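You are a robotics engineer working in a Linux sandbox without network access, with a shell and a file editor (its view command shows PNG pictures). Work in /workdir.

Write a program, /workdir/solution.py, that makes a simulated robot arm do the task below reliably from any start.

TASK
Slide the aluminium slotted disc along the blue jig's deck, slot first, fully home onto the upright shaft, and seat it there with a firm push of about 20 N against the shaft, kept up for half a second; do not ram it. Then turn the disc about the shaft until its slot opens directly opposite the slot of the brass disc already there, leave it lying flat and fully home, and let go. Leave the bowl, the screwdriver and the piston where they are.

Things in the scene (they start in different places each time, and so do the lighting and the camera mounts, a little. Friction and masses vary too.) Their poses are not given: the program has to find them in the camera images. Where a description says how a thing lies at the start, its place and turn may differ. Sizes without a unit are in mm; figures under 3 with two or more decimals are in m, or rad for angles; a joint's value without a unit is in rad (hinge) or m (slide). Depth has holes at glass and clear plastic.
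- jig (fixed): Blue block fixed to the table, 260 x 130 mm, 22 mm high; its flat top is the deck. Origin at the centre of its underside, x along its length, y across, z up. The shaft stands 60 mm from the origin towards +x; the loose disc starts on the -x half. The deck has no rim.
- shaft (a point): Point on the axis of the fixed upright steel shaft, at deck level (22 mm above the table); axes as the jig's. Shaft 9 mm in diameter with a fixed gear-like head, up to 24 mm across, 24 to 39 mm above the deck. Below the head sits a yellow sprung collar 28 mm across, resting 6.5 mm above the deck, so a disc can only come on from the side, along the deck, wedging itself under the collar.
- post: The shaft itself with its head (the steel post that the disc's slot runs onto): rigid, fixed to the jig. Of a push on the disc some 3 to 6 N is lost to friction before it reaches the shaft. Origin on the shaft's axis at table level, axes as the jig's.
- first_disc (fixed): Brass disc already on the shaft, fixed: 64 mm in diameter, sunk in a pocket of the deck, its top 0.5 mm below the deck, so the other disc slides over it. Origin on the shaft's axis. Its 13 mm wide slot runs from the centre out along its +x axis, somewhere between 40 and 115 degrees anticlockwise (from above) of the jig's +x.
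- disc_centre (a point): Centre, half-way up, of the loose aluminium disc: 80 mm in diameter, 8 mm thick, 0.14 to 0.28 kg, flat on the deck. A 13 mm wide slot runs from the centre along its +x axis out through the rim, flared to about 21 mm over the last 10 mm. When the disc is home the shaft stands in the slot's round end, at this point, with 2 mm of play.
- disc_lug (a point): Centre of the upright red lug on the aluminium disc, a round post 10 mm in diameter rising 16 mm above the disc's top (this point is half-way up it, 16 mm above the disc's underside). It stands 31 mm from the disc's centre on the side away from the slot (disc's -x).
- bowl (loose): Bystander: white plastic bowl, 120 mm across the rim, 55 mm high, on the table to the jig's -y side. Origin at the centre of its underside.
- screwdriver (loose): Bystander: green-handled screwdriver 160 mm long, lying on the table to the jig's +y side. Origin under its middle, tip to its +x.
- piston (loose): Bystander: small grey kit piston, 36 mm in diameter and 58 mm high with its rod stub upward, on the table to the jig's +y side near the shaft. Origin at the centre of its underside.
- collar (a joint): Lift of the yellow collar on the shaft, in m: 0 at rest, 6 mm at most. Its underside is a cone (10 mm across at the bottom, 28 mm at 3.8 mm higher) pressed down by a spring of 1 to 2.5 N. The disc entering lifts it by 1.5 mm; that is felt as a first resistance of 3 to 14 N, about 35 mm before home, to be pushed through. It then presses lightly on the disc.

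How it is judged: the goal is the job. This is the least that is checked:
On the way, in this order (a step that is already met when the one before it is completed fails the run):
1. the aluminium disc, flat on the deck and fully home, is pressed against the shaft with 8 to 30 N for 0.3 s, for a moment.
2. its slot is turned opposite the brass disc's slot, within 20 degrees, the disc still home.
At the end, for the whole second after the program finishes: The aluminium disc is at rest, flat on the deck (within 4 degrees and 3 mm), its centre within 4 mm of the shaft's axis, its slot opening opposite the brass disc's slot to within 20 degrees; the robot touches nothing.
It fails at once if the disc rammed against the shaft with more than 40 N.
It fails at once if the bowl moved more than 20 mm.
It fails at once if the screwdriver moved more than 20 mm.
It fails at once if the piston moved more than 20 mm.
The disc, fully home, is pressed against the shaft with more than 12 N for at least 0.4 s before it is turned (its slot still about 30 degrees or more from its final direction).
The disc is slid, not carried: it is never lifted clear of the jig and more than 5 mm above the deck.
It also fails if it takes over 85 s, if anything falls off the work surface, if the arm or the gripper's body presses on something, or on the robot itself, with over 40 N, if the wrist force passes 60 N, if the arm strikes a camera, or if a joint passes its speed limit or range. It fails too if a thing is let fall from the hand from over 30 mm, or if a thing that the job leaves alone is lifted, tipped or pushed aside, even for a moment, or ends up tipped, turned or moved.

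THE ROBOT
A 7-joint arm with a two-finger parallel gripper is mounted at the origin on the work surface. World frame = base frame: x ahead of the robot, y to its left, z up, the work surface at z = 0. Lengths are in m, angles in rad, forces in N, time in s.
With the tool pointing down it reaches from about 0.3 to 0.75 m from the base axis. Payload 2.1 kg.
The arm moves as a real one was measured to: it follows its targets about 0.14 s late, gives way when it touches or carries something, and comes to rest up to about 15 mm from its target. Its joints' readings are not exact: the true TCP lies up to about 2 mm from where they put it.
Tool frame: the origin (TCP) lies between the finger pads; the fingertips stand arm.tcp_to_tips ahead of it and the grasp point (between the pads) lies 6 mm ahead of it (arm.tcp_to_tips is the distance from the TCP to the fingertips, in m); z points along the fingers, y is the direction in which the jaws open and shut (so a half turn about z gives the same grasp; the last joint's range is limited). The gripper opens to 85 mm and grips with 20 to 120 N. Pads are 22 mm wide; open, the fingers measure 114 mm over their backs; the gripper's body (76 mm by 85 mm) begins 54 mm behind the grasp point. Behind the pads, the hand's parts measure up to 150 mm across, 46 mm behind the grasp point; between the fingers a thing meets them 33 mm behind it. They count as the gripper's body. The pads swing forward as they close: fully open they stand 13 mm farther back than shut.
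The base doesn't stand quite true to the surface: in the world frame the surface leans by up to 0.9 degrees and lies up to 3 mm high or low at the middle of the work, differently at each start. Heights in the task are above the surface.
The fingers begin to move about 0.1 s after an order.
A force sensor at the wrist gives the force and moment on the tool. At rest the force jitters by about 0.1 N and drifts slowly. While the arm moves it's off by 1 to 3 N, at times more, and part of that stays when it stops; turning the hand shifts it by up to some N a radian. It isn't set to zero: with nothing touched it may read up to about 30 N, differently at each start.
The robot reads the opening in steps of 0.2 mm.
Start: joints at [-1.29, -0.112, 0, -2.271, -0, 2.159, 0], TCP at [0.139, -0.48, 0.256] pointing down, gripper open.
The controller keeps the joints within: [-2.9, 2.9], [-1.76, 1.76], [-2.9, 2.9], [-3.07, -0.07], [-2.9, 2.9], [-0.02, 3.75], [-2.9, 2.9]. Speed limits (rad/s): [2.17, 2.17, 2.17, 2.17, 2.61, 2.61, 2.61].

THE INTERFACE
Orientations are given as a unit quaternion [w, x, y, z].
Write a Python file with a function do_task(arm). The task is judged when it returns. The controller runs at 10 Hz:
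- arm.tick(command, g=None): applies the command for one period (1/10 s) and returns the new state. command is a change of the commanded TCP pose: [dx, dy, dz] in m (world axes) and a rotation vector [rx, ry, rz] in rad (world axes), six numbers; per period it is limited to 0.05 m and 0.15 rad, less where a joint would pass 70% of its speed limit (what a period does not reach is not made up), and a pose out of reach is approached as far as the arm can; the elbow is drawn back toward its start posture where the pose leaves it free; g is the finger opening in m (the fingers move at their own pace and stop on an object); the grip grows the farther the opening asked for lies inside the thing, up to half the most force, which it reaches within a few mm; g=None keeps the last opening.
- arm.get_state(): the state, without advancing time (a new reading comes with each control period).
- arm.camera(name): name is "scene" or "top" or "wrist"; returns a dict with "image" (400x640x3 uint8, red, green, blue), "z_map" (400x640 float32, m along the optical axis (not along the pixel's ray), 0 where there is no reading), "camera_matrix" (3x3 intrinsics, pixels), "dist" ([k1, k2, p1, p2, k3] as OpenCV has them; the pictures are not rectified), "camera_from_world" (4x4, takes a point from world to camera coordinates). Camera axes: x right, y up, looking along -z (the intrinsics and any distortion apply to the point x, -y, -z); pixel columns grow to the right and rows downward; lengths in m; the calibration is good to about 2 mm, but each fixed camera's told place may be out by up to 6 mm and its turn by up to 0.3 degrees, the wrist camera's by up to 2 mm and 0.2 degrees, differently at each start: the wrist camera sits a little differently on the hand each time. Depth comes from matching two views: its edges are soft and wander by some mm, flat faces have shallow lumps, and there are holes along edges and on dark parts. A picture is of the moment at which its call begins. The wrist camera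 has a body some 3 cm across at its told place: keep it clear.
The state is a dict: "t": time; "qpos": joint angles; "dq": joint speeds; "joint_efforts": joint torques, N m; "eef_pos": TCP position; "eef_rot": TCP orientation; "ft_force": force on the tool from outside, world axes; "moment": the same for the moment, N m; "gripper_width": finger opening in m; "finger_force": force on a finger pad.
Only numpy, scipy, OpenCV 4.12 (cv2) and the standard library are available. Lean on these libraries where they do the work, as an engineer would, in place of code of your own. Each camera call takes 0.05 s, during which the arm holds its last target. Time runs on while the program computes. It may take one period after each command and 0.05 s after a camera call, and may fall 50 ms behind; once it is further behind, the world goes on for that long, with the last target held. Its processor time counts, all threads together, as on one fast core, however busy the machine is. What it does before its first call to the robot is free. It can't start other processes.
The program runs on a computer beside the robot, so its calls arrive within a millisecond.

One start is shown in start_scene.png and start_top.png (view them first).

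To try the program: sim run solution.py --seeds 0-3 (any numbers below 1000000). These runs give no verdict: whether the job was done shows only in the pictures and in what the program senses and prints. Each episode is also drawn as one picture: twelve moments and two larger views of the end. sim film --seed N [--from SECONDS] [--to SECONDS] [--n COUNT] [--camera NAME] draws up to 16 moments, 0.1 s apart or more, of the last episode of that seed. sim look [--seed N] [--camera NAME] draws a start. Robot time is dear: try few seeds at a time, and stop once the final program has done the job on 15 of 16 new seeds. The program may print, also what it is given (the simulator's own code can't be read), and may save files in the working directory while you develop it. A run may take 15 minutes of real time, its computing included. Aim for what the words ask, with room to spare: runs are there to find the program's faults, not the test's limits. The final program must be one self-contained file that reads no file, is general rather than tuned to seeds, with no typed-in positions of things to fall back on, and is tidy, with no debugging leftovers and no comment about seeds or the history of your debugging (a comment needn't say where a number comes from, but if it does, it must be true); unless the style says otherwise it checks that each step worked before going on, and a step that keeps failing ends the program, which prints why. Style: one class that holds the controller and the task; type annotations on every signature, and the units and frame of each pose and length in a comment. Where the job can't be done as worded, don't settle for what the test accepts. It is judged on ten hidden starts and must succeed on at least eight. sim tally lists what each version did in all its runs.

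View /workdir/start_scene.png

View /workdir/start_top.png

```bash
cd /workdir; ls -la; sim --help; nproc; python3 -c "import matplotlib; print(matplotlib.__version__)"; python3 -V
```

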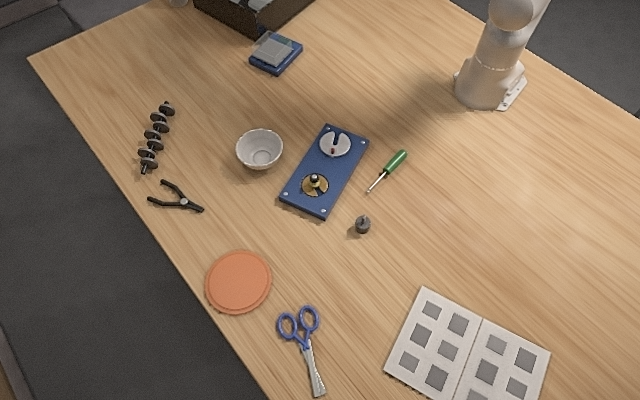

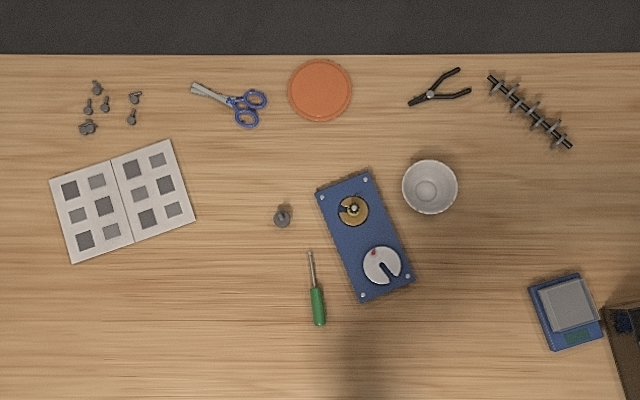

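```text
total 740
drwxr-xr-x  3 agent agent   4096 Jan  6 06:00 .
drwxr-xr-x 23 root  root    4096 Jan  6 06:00 ..
drwxr-xr-x  2 agent agent   4096 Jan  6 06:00 pics
-rw-r--r--  1 agent agent 379252 Jan  1  1970 start_scene.png
-rw-r--r--  1 agent agent 360511 Jan  1  1970 start_top.png
usage: sim [-h] {run,look,film,tally} ...

positional arguments:
  {run,look,film,tally}

options:
  -h, --help            show this help message and exit
4
Python 3.13.15
Traceback (most recent call last):
  File "<string>", line 1, in <module>
    import matplotlib; print(matplotlib.__version__)
    ^^^^^^^^^^^^^^^^^
ModuleNotFoundError: No module named 'matplotlib'
```

```bash
cd /workdir; sim run --help; sim look --help; sim film --help; for s in 1 2 3 4 5 6; do sim look --seed $s --camera top; done; ls pics
```

```text
usage: sim run [-h] [--seeds SEEDS] [--film] program

positional arguments:
  program

options:
  -h, --help     show this help message and exit
  --seeds SEEDS
  --film
usage: sim look [-h] [--seed SEED] [--camera CAMERA]

options:
  -h, --help       show this help message and exit
  --seed SEED
  --camera CAMERA
usage: sim film [-h] [--seed SEED] [--from START] [--to STOP] [--n N]
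                [--camera CAMERA]

options:
  -h, --help       show this help message and exit
  --seed SEED
  --from START
  --to STOP
  --n N
  --camera CAMERA
picture: /workdir/pics/look_1.png
picture: /workdir/pics/look_2.png
picture: /workdir/pics/look_3.png
picture: /workdir/pics/look_4.png
picture: /workdir/pics/look_5.png
picture: /workdir/pics/look_6.png
look_1.png
look_2.png
look_3.png
look_4.png
look_5.png
look_6.png
```

```bash
cd /workdir; python3 -c "
import cv2,numpy as np
ims=[cv2.imread(f'pics/look_{i}.png') for i in range(1,7)]
print(ims[0].shape)
ims=[cv2.resize(i,(640,400)) for i in ims]
cv2.imwrite('m.png',np.vstack([np.hstack(ims[i:i+2]) for i in (0,2,4)]))"
```

View /workdir/m.png

```text
(400, 640, 3)
```

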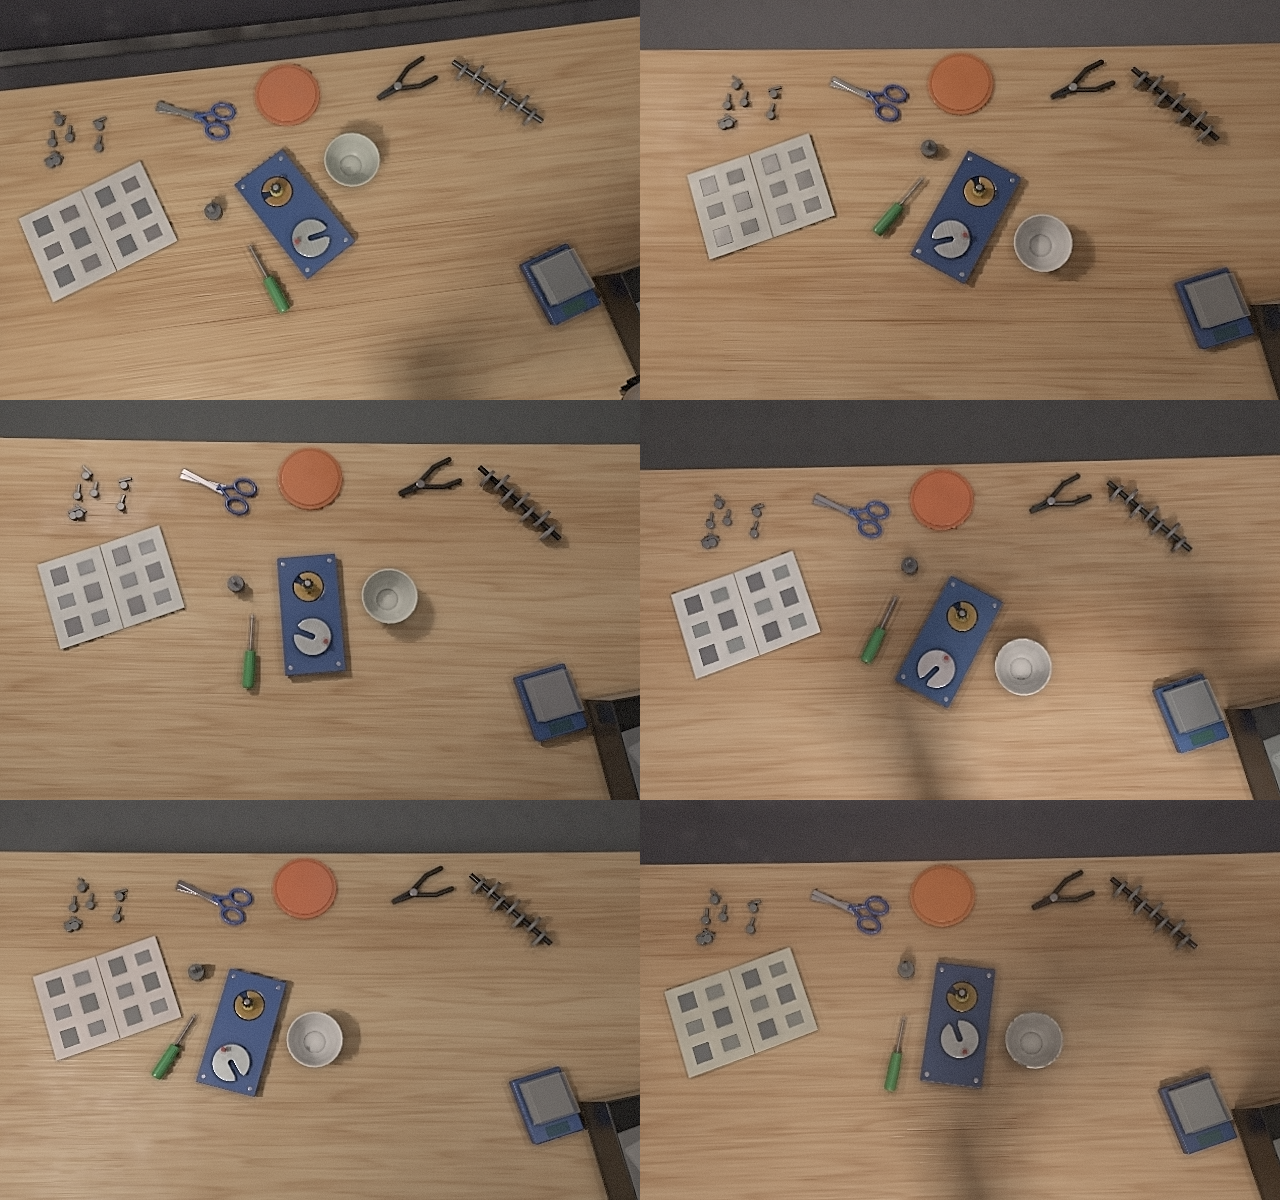

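```bash
cd /workdir; mkdir -p dev; cat > dev/p0.py <<'E'
import numpy as np, pickle, time, os
from scipy.spatial.transform import Rotation as R
def do_task(arm):
    s=arm.get_state(); d={n:arm.camera(n) for n in('top','scene','wrist')}
    d['s']=s
    pickle.dump(d,open(f'/workdir/dev/p0_{int(time.time()*1000)}.pkl','wb'))
    np.set_printoptions(precision=4,suppress=True)
    print(s, arm.tcp_to_tips,[a for a in dir(arm) if a[0]!='_'])
    T=np.eye(4);T[:3,:3]=R.from_quat(np.roll(s['eef_rot'],-1)).as_matrix();T[:3,3]=s['eef_pos']
    print(T);print(np.linalg.inv(T)@np.linalg.inv(d['wrist']['camera_from_world']))
    for n in('top','wrist'): print(d[n]['camera_matrix'],d[n]['dist'],np.linalg.inv(d[n]['camera_from_world']))
E
sim run dev/p0.py --seeds 0-1; ls dev pics
```

```text
seed 0: ran (1.45 s)
  peaks (forces smoothed over 0.04 s; joint_speed as a share of its limit): {'wrist_N': 0.09, 'joint_speed': 0.0}
  printed:
    {'t': 0.0, 'qpos': array([-1.29  , -0.1108,  0.0001, -2.2707, -0.    ,  2.1591,  0.    ]), 'dq': array([-0.0028, -0.0008, -0.0023,  0.0001,  0.0012,  0.0039,  0.0004]), 'joint_efforts': array([ -0.0666, -26.131 ,  -0.1472,  22.617 ,   0.5824,   2.5053,
            -0.0652]), 'eef_pos': array([ 0.1386, -0.4804,  0.256 ]), 'eef_rot': array([-0.0002,  0.7991, -0.6012, -0.0003]), 'ft_force': array([  9.579 ,  18.6391, -31.235 ]), 'moment': array([ 0.632 , -0.0243,  0.1777]), 'finger_force': 0.0, 'gripper_width': 0.085332} 0.025 ['Unreachable', 'camera', 'get_state', 'tcp_to_tips', 'tick']
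    [[ 0.2771 -0.9608 -0.0002  0.1386]
     [-0.9608 -0.2771  0.0007 -0.4804]
     [-0.0008  0.     -1.      0.256 ]
     [ 0.      0.      0.      1.    ]]
    [[ 0.0004 -0.9637 -0.2671 -0.0696]
     [-1.     -0.0011  0.0023 -0.0123]
     [-0.0025  0.2671 -0.9637 -0.1182]
     [ 0.      0.      0.      1.    ]]
    [[543.4748   0.     323.7416]
     [  0.     543.4748 205.2229]
     [  0.       0.       1.    ]] [0.0363 0.     0.     0.     0.    ] [[ 0.0109  0.9808 -0.1948  0.3492]
     [-0.9999  0.0092 -0.0094 -0.0265]
     [-0.0074  0.1949  0.9808  1.191 ]
     [ 0.      0.      0.      1.    ]]
    [[291.7265   0.     320.5483]
     [  0.     291.7265 194.6699]
     [  0.       0.       1.    ]] [-0.0002  0.      0.      0.      0.    ] [[ 0.9609 -0.2661 -0.0761  0.1312]
     [ 0.2767  0.9264  0.2553 -0.4102]
     [ 0.0025 -0.2664  0.9639  0.3742]
     [ 0.      0.      0.      1.    ]]
seed 1: ran (1.52 s, 0.07 s of it while the program computed)
  peaks (forces smoothed over 0.04 s; joint_speed as a share of its limit): {'wrist_N': 0.08, 'joint_speed': 0.0}
  printed:
    {'t': 0.0, 'qpos': array([-1.29  , -0.1108,  0.    , -2.2707,  0.    ,  2.1591, -0.    ]), 'dq': array([-0.0023,  0.0002,  0.0031,  0.0024,  0.0014,  0.0022,  0.0014]), 'joint_efforts': array([  0.3197, -26.2584,   0.278 ,  22.5787,   0.5911,   2.4969,
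            -0.0671]), 'eef_pos': array([ 0.1386, -0.4804,  0.256 ]), 'eef_rot': array([-0.0002,  0.7991, -0.6012, -0.0003]), 'ft_force': array([  2.8387, -17.6065,  -8.05  ]), 'moment': array([ 0.0461, -0.0239,  0.0542]), 'finger_force': 0.0, 'gripper_width': 0.085332} 0.025 ['Unreachable', 'camera', 'get_state', 'tcp_to_tips', 'tick']
    [[ 0.2771 -0.9608 -0.0002  0.1386]
     [-0.9608 -0.2771  0.0007 -0.4804]
     [-0.0008 -0.     -1.      0.256 ]
     [ 0.      0.      0.      1.    ]]
    [[ 0.0004 -0.9637 -0.2671 -0.0696]
     [-1.     -0.0011  0.0023 -0.0123]
     [-0.0025  0.2671 -0.9637 -0.1182]
     [ 0.      0.      0.      1.    ]]
    [[543.4748   0.     323.7416]
     [  0.     543.4748 205.2229]
     [  0.       0.       1.    ]] [0.0363 0.     0.     0.     0.    ] [[-0.1256  0.974  -0.1887  0.3628]
     [-0.9921 -0.1231  0.0247  0.0051]
     [ 0.0008  0.1903  0.9817  1.1728]
     [ 0.      0.      0.      1.    ]]
    [[291.7265   0.     320.5483]
     [  0.     291.7265 194.6699]
     [  0.       0.       1.    ]] [-0.0002  0.      0.      0.      0.    ] [[ 0.961  -0.2661 -0.0761  0.1311]
     [ 0.2767  0.9264  0.2553 -0.4102]
     [ 0.0025 -0.2664  0.9639  0.3742]
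     [ 0.      0.      0.      1.    ]]
2 run
dev:
p0.py
p0_1799215355158.pkl
p0_1799215355893.pkl

pics:
look_1.png
look_2.png
look_3.png
look_4.png
look_5.png
look_6.png
```

```bash
cd /workdir; cat > dev/v.py <<'E'
import pickle,glob,cv2,numpy as np
d=pickle.load(open(sorted(glob.glob('dev/p0_*.pkl'))[0],'rb'))
def dz(z,a,b): 
    o=cv2.applyColorMap(np.clip((z-a)/(b-a)*255,0,255).astype('u1'),cv2.COLORMAP_TURBO);o[z==0]=0;return o
cv2.imwrite('m.png',np.vstack([np.hstack([d['wrist']['image'][...,::-1],dz(d['wrist']['z_map'],.05,.5)]),np.hstack([d['top']['image'][...,::-1],dz(d['top']['z_map'],1.1,1.3)])]))
E
python3 dev/v.py
```

View /workdir/m.png

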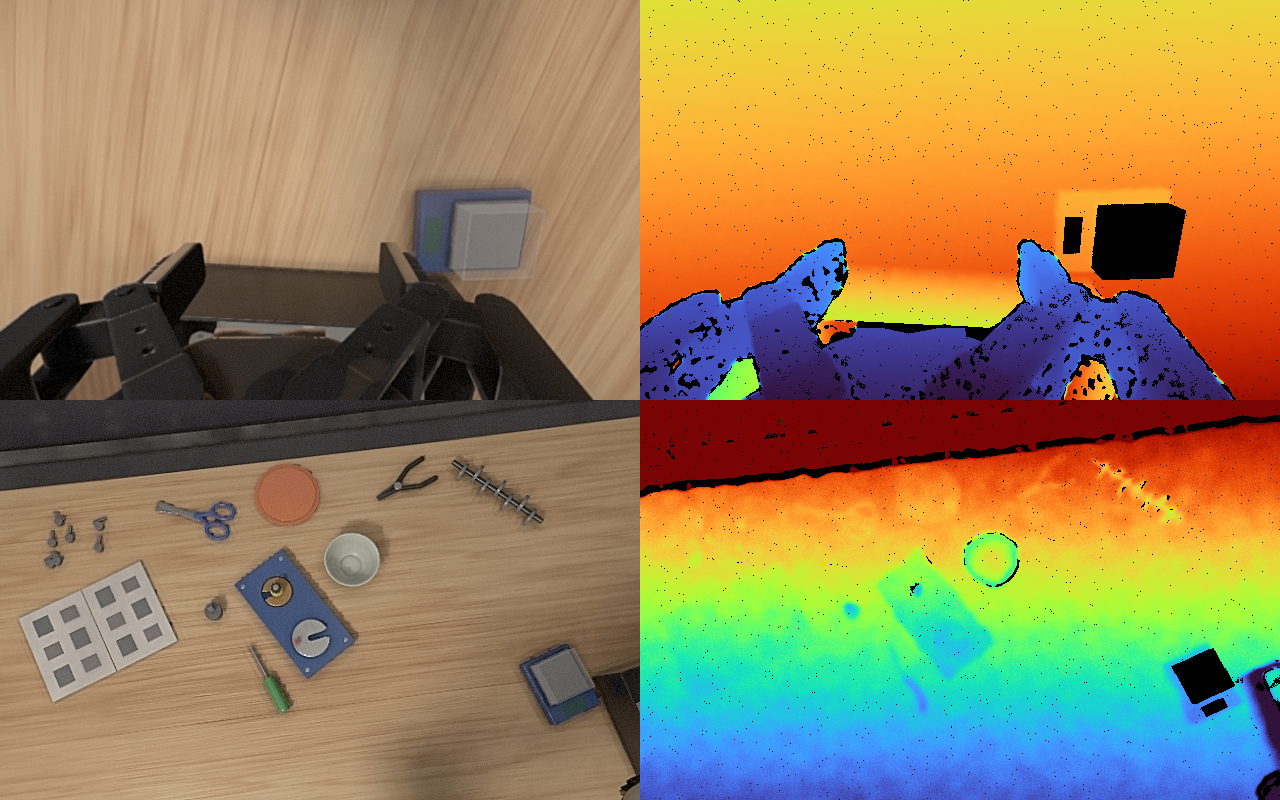

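```bash
cd /workdir; cat > dev/p1.py <<'E'
import numpy as np, pickle, time, cv2
from scipy.spatial.transform import Rotation as R
def cloud(c):
    h,w=c['z_map'].shape
    uv=np.stack(np.meshgrid(np.arange(w),np.arange(h)),-1).reshape(-1,1,2).astype('f4')
    n=cv2.undistortPoints(uv,np.array(c['camera_matrix']),np.array(c['dist'])).reshape(h,w,2)
    z=c['z_map'];P=np.stack([n[...,0]*z,-n[...,1]*z,-z],-1)
    T=np.linalg.inv(c['camera_from_world']);return P@T[:3,:3].T+T[:3,3]
def do_task(arm):
    np.set_printoptions(precision=4,suppress=True)
    s=arm.get_state(); top=arm.camera('top'); out={'top':top,'w':[],'log':[]}
    P=cloud(top);hsv=cv2.cvtColor(top['image'],cv2.COLOR_RGB2HSV)
    m=((hsv[...,0]>98)&(hsv[...,0]<125)&(hsv[...,1]>70)&(top['z_map']>0)).astype('u1')
    n,l,st,_=cv2.connectedComponentsWithStats(m);k=1+st[1:,4].argmax()
    (cx,cy),sz,a=cv2.minAreaRect(P[l==k][:,:2].astype('f4'));print(cx,cy,sz,a)
    rot=lambda s:R.from_quat(np.roll(s['eef_rot'],-1))
    cp=np.array(s['eef_pos']);cy_=np.arctan2(*rot(s).as_matrix()[1::-1,0])
    def go(p,yaw,T,rest=8,g=None):
        nonlocal cp,cy_
        n=int(T*10);u=np.linspace(0,1,n+1);u=u*u*(3-2*u);dp=p-cp;dy=yaw-cy_
        for d in list(np.diff(u))+[0]*rest:
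            s=arm.tick([*(dp*d),0,0,dy*d],g);cp=cp+dp*d;cy_+=dy*d
            out['log'].append((cp,cy_,s))
        print(s['t'],(s['eef_pos']-cp)*1e3,np.degrees((rot(s)*(R.from_euler('z',cy_)*R.from_euler('x',np.pi)).inv()).as_rotvec()),s['ft_force'],s['qpos'])
    for yaw,z,T in((0,.13,3.5),(1.57,.13,2),(-1.0,.10,3)):
        p=np.array([cx+.07*np.cos(yaw),cy+.07*np.sin(yaw),z]);go(p,yaw,T,g=.03);out['w'].append((arm.get_state(),arm.camera('wrist')))
    for i in range(12): go(cp+[.001,0,0],cy_,.1,1)
    for i in range(12): go(cp+[0,0,-.001],cy_,.1,1)
    pickle.dump(out,open(f'/workdir/dev/p1_{int(time.time()*1000)}.pkl','wb'))
E
sim run dev/p1.py --seeds 0-1
cat > dev/v.py <<'E'
import pickle,glob,cv2,numpy as np
ds=[pickle.load(open(f,'rb')) for f in sorted(glob.glob('dev/p1_*.pkl'))]
cv2.imwrite('m.png',np.hstack([np.vstack([w['image'][...,::-1] for s,w in d['w']]) for d in ds]))
E
python3 dev/v.py
```

View /workdir/m.png

```text
seed 0: ran (17.5 s, 0.3 s of it while the program computed)
  peaks (forces smoothed over 0.04 s; joint_speed as a share of its limit): {'wrist_N': 0.66, 'joint_speed': 0.42}
  printed:
    0.6148674488067627 -0.0025969520211219788 (0.12879614531993866, 0.257651150226593) 56.65826416015625
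    4.65 [-2.2805 -2.4494 -4.1387] [-0.568  -0.3739 -0.346 ] [  8.2301  18.1067 -31.5126] [-0.1931  0.5842  0.2203 -1.6647 -0.1666  2.2376  0.1004]
    7.5 [ 5.6181 -1.2034 -7.527 ] [-0.4339  0.6394 -0.3061] [  8.9604  16.4016 -31.3919] [-0.1102  0.4374  0.2337 -1.9115 -0.1433  2.3214 -1.3632]
    11.35 [-5.1262  1.2901 -1.6334] [0.4294 0.0595 0.7106] [  8.6469  18.6047 -31.4344] [ 0.0572  0.5367 -0.1665 -1.8152  0.1285  2.3399  0.8116]
    11.6 [-5.5705  1.8763 -1.5954] [0.6612 0.0116 0.6081] [  8.9034  18.7277 -31.3032] [ 0.0453  0.5368 -0.1536 -1.8135  0.1251  2.3399  0.8151]
    11.8 [-5.6712  2.1276 -1.0852] [ 0.6669 -0.0587  0.6032] [  9.2625  18.7256 -31.269 ] [ 0.0352  0.5368 -0.1421 -1.8111  0.1173  2.3399  0.8206]
    12.0 [-5.7338  2.1483 -0.7805] [ 0.6682 -0.1216  0.604 ] [  9.3747  18.4665 -31.6086] [ 0.0252  0.5374 -0.1311 -1.8083  0.1098  2.3399  0.8254]
    12.2 [-5.6013  2.096  -0.7984] [ 0.6582 -0.1767  0.6071] [  9.2655  18.5036 -31.2018] [ 0.0161  0.5394 -0.1212 -1.8044  0.1029  2.3399  0.8299]
    12.4 [-5.4049  2.049  -0.9614] [ 0.6453 -0.2314  0.607 ] [  8.5901  18.9413 -31.434 ] [ 0.0079  0.5418 -0.1122 -1.8003  0.0966  2.3399  0.834 ]
    12.6 [-5.1847  1.9972 -1.0169] [ 0.6334 -0.2954  0.6035] [  9.3932  19.1019 -31.1125] [ 0.0005  0.5441 -0.104  -1.7962  0.0909  2.3399  0.8379]
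    12.8 [-4.9896  2.0041 -1.127 ] [ 0.624  -0.3557  0.606 ] [  9.1405  19.0704 -31.3085] [-0.0063  0.5466 -0.0964 -1.7921  0.0856  2.3399  0.8414]
    13.0 [-4.745   1.9773 -1.154 ] [ 0.6121 -0.4257  0.6102] [  9.2953  18.3518 -31.2089] [-0.0124  0.549  -0.0896 -1.788   0.0808  2.3399  0.8445]
    13.2 [-4.5739  1.9632 -1.2715] [ 0.6043 -0.4828  0.6109] [  9.126   18.7206 -31.001 ] [-0.0181  0.5515 -0.0833 -1.7839  0.0764  2.3398  0.8475]
    13.4 [-4.5366  1.9915 -1.3007] [ 0.6027 -0.4956  0.6136] [  8.8938  18.6172 -31.2842] [-0.0231  0.554  -0.0776 -1.7795  0.0724  2.3384  0.8502]
    13.6 [-4.525   1.9738 -1.2725] [ 0.6016 -0.4949  0.6139] [  8.8578  18.7198 -31.4792] [-0.0278  0.5565 -0.0724 -1.7748  0.0687  2.3366  0.8527]
    13.8 [-4.5416  1.9408 -1.2748] [ 0.6033 -0.4904  0.612 ] [  8.9295  18.3489 -31.1356] [-0.0321  0.559  -0.0676 -1.7703  0.0653  2.3347  0.855 ]
    14.0 [-4.0303  1.9598 -0.7894] [ 0.6056 -0.4733  0.6138] [  8.8754  19.0513 -30.9064] [-0.036   0.5613 -0.0633 -1.7677  0.0623  2.3343  0.8569]
    14.2 [-4.2671  1.9446 -0.887 ] [ 0.611  -0.3864  0.6138] [  9.0221  18.8589 -31.242 ] [-0.0395  0.5631 -0.0594 -1.7671  0.0595  2.3343  0.8586]
    14.4 [-4.5045  1.9858 -0.8433] [ 0.6202 -0.307   0.6132] [  9.2064  18.3417 -31.3869] [-0.0427  0.5647 -0.0558 -1.7667  0.0569  2.3343  0.8602]
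    14.6 [-4.7563  1.9714 -0.7254] [ 0.6274 -0.2325  0.6111] [  9.0366  18.7414 -31.3249] [-0.0457  0.5661 -0.0525 -1.7665  0.0546  2.3343  0.8616]
    14.8 [-4.9624  1.9942 -0.5859] [ 0.6355 -0.1629  0.6082] [  9.0936  18.6056 -31.2755] [-0.0484  0.5676 -0.0495 -1.7661  0.0525  2.3343  0.8629]
    15.0 [-5.2276  1.9871 -0.5396] [ 0.6415 -0.0828  0.6056] [  8.9694  18.5601 -31.4961] [-0.0508  0.5692 -0.0469 -1.7658  0.0506  2.3342  0.8641]
    15.2 [-5.4478  2.0263 -0.4667] [ 0.6482 -0.0111  0.6095] [  8.9958  18.4354 -31.1401] [-0.053   0.5707 -0.0444 -1.7655  0.0488  2.3343  0.8652]
    15.4 [-5.703   2.0067 -0.3845] [0.6537 0.0666 0.6043] [  9.0531  18.4816 -31.1304] [-0.0551  0.5723 -0.0422 -1.7651  0.0472  2.3342  0.8662]
    15.6 [-5.9219  2.0417 -0.3213] [0.6611 0.139  0.6054] [  9.3252  18.2204 -31.2222] [-0.0569  0.5739 -0.0401 -1.7648  0.0457  2.3343  0.8671]
    15.8 [-6.1348  2.0469 -0.2098] [0.6682 0.2091 0.6012] [  9.3172  18.9437 -31.4203] [-0.0586  0.5755 -0.0383 -1.7644  0.0444  2.3343  0.868 ]
    16.0 [-6.3615  2.0791 -0.1381] [0.6748 0.2821 0.6024] [  9.1448  18.9328 -31.1363] [-0.0601  0.5771 -0.0366 -1.764   0.0432  2.3343  0.8687]
    16.2 [-6.5888  2.0799 -0.0358] [0.678  0.3552 0.6029] [  9.1368  18.584  -31.5341] [-0.0615  0.5786 -0.035  -1.7636  0.042   2.3343  0.8694]
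seed 1: ran (17.52 s, 0.33 s of it while the program computed)
  peaks (forces smoothed over 0.04 s; joint_speed as a share of its limit): {'wrist_N': 0.65, 'joint_speed': 0.42}
  printed:
    0.5789480805397034 0.04234740138053894 (0.2565828859806061, 0.1265287846326828) 30.99973487854004
    4.675 [-2.1161 -2.6937 -4.166 ] [-0.5586 -0.4074 -0.3336] [  3.0243 -16.7944  -8.1925] [-0.1608  0.4884  0.2473 -1.8265 -0.1686  2.3016  0.1767]
    7.525 [ 5.7021 -0.9906 -7.4724] [-0.5198  0.6633 -0.2856] [  1.8911 -16.1834  -8.0276] [-0.0454  0.3632  0.2443 -2.0289 -0.1326  2.3646 -1.2854]
    11.375 [-6.9198  0.0241 -0.6207] [0.1782 0.5888 0.8378] [  3.4429 -17.1995  -7.9076] [ 0.1274  0.4349 -0.1619 -1.9786  0.1044  2.3953  0.8882]
    11.625 [-7.3832  0.7753 -0.4948] [0.4615 0.5409 0.7038] [  3.0051 -17.545   -8.1101] [ 0.1159  0.4349 -0.15   -1.9771  0.1044  2.3953  0.89  ]
    11.825 [-7.3877  1.5814 -0.0568] [0.6952 0.4455 0.6039] [  3.1056 -17.3007  -8.1001] [ 0.1063  0.4352 -0.1398 -1.9747  0.1042  2.3953  0.8917]
    12.025 [-7.3632  1.7456  0.0285] [0.7596 0.3892 0.5682] [  3.4526 -17.6886  -8.0767] [ 0.0966  0.4365 -0.1297 -1.9716  0.0999  2.3953  0.8951]
    12.225 [-7.2129  1.7135 -0.1098] [0.7539 0.3422 0.563 ] [  2.9746 -17.1548  -7.5474] [ 0.0876  0.4388 -0.1204 -1.9679  0.0944  2.3953  0.8989]
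    12.425 [-7.0278  1.709  -0.2275] [0.7451 0.2903 0.5625] [  2.8976 -17.488   -7.6184] [ 0.0795  0.4411 -0.112  -1.9641  0.0893  2.3953  0.9024]
    12.625 [-6.844   1.6734 -0.274 ] [0.7357 0.2338 0.561 ] [  2.9603 -17.1077  -7.6634] [ 0.072   0.4433 -0.1042 -1.9603  0.0845  2.3953  0.9057]
    12.825 [-6.6782  1.6957 -0.344 ] [0.7282 0.1774 0.5666] [  2.7826 -17.1103  -7.7235] [ 0.0652  0.4456 -0.097  -1.9566  0.0801  2.3953  0.9087]
    13.025 [-6.4679  1.6316 -0.3739] [0.7196 0.1157 0.5638] [  2.7451 -17.294   -7.6773] [ 0.0588  0.4479 -0.0905 -1.9528  0.0761  2.3953  0.9114]
    13.225 [-6.28    1.6286 -0.4613] [0.7109 0.0558 0.5655] [  3.1635 -17.3635  -7.7897] [ 0.0531  0.4503 -0.0844 -1.9491  0.0723  2.3954  0.914 ]
    13.425 [-6.0994  1.6288 -0.5339] [ 0.7044 -0.0032  0.5701] [  3.2187 -17.4266  -8.0808] [ 0.0478  0.4527 -0.0789 -1.9453  0.0689  2.3953  0.9163]
    13.625 [-5.8952  1.6253 -0.5983] [ 0.6988 -0.0659  0.5689] [  3.2446 -17.2792  -7.9654] [ 0.043   0.4551 -0.0738 -1.9416  0.0658  2.3953  0.9184]
    13.825 [-5.7205  1.5993 -0.6819] [ 0.6924 -0.1254  0.5702] [  3.4567 -17.193   -8.6025] [ 0.0386  0.4576 -0.0692 -1.9378  0.0629  2.3953  0.9204]
    14.025 [-5.1989  1.5842 -0.2113] [ 0.6917 -0.1175  0.5681] [  3.0647 -17.3142  -8.329 ] [ 0.0345  0.4598 -0.0649 -1.9356  0.0603  2.3953  0.9221]
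    14.225 [-5.4563  1.5655 -0.2688] [ 0.6925 -0.026   0.5653] [  3.0506 -17.14    -7.6086] [ 0.0308  0.4617 -0.0611 -1.9351  0.0579  2.3953  0.9237]
    14.425 [-5.7075  1.5709 -0.1947] [0.6959 0.0563 0.5641] [  3.0312 -17.2342  -8.1295] [ 0.0274  0.4633 -0.0575 -1.9348  0.0557  2.3953  0.9252]
    14.625 [-5.9405  1.5886 -0.0702] [0.697  0.1328 0.565 ] [  3.1355 -16.9308  -8.0455] [ 0.0243  0.4648 -0.0542 -1.9345  0.0536  2.3953  0.9265]
    14.825 [-6.1798  1.5696  0.026 ] [0.6999 0.212  0.5638] [  3.1936 -17.3713  -7.887 ] [ 0.0215  0.4664 -0.0512 -1.9341  0.0518  2.3953  0.9277]
    15.025 [-6.4335  1.5558  0.0863] [0.6996 0.2937 0.5623] [  3.1023 -17.6746  -7.946 ] [ 0.0189  0.4681 -0.0485 -1.9338  0.05    2.3953  0.9289]
    15.225 [-6.658   1.5442  0.2045] [0.701  0.3694 0.5604] [  3.0367 -17.3795  -8.2416] [ 0.0165  0.4697 -0.046  -1.9334  0.0484  2.3953  0.9299]
    15.425 [-6.9016  1.5297  0.2709] [0.7022 0.4502 0.557 ] [  3.2583 -17.5807  -7.7164] [ 0.0143  0.4714 -0.0437 -1.933   0.047   2.3953  0.9309]
    15.625 [-7.1224  1.5478  0.3705] [0.7033 0.5258 0.5596] [  2.8262 -17.4112  -8.2622] [ 0.0123  0.4731 -0.0416 -1.9327  0.0456  2.3953  0.9317]
    15.825 [-7.3517  1.5311  0.4686] [0.7042 0.6022 0.5583] [  2.9489 -17.0718  -8.3685] [ 0.0105  0.4748 -0.0397 -1.9323  0.0444  2.3954  0.9325]
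    16.025 [-7.4866  1.5167  0.5404] [0.704  0.6528 0.5534] [  2.6349 -17.2573  -7.8945] [ 0.0088  0.4765 -0.038  -1.932   0.0433  2.396   0.9333]
    16.225 [-7.4821  1.499   0.5586] [0.6987 0.6594 0.5556] [  2.6202 -17.2428  -7.8631] [ 0.0073  0.4783 -0.0364 -1.9319  0.0422  2.3977  0.934 ]
seed 0 drawn, picture: /workdir/pics/film_4_0.png
seed 1 drawn, picture: /workdir/pics/film_4_1.png
2 run
```

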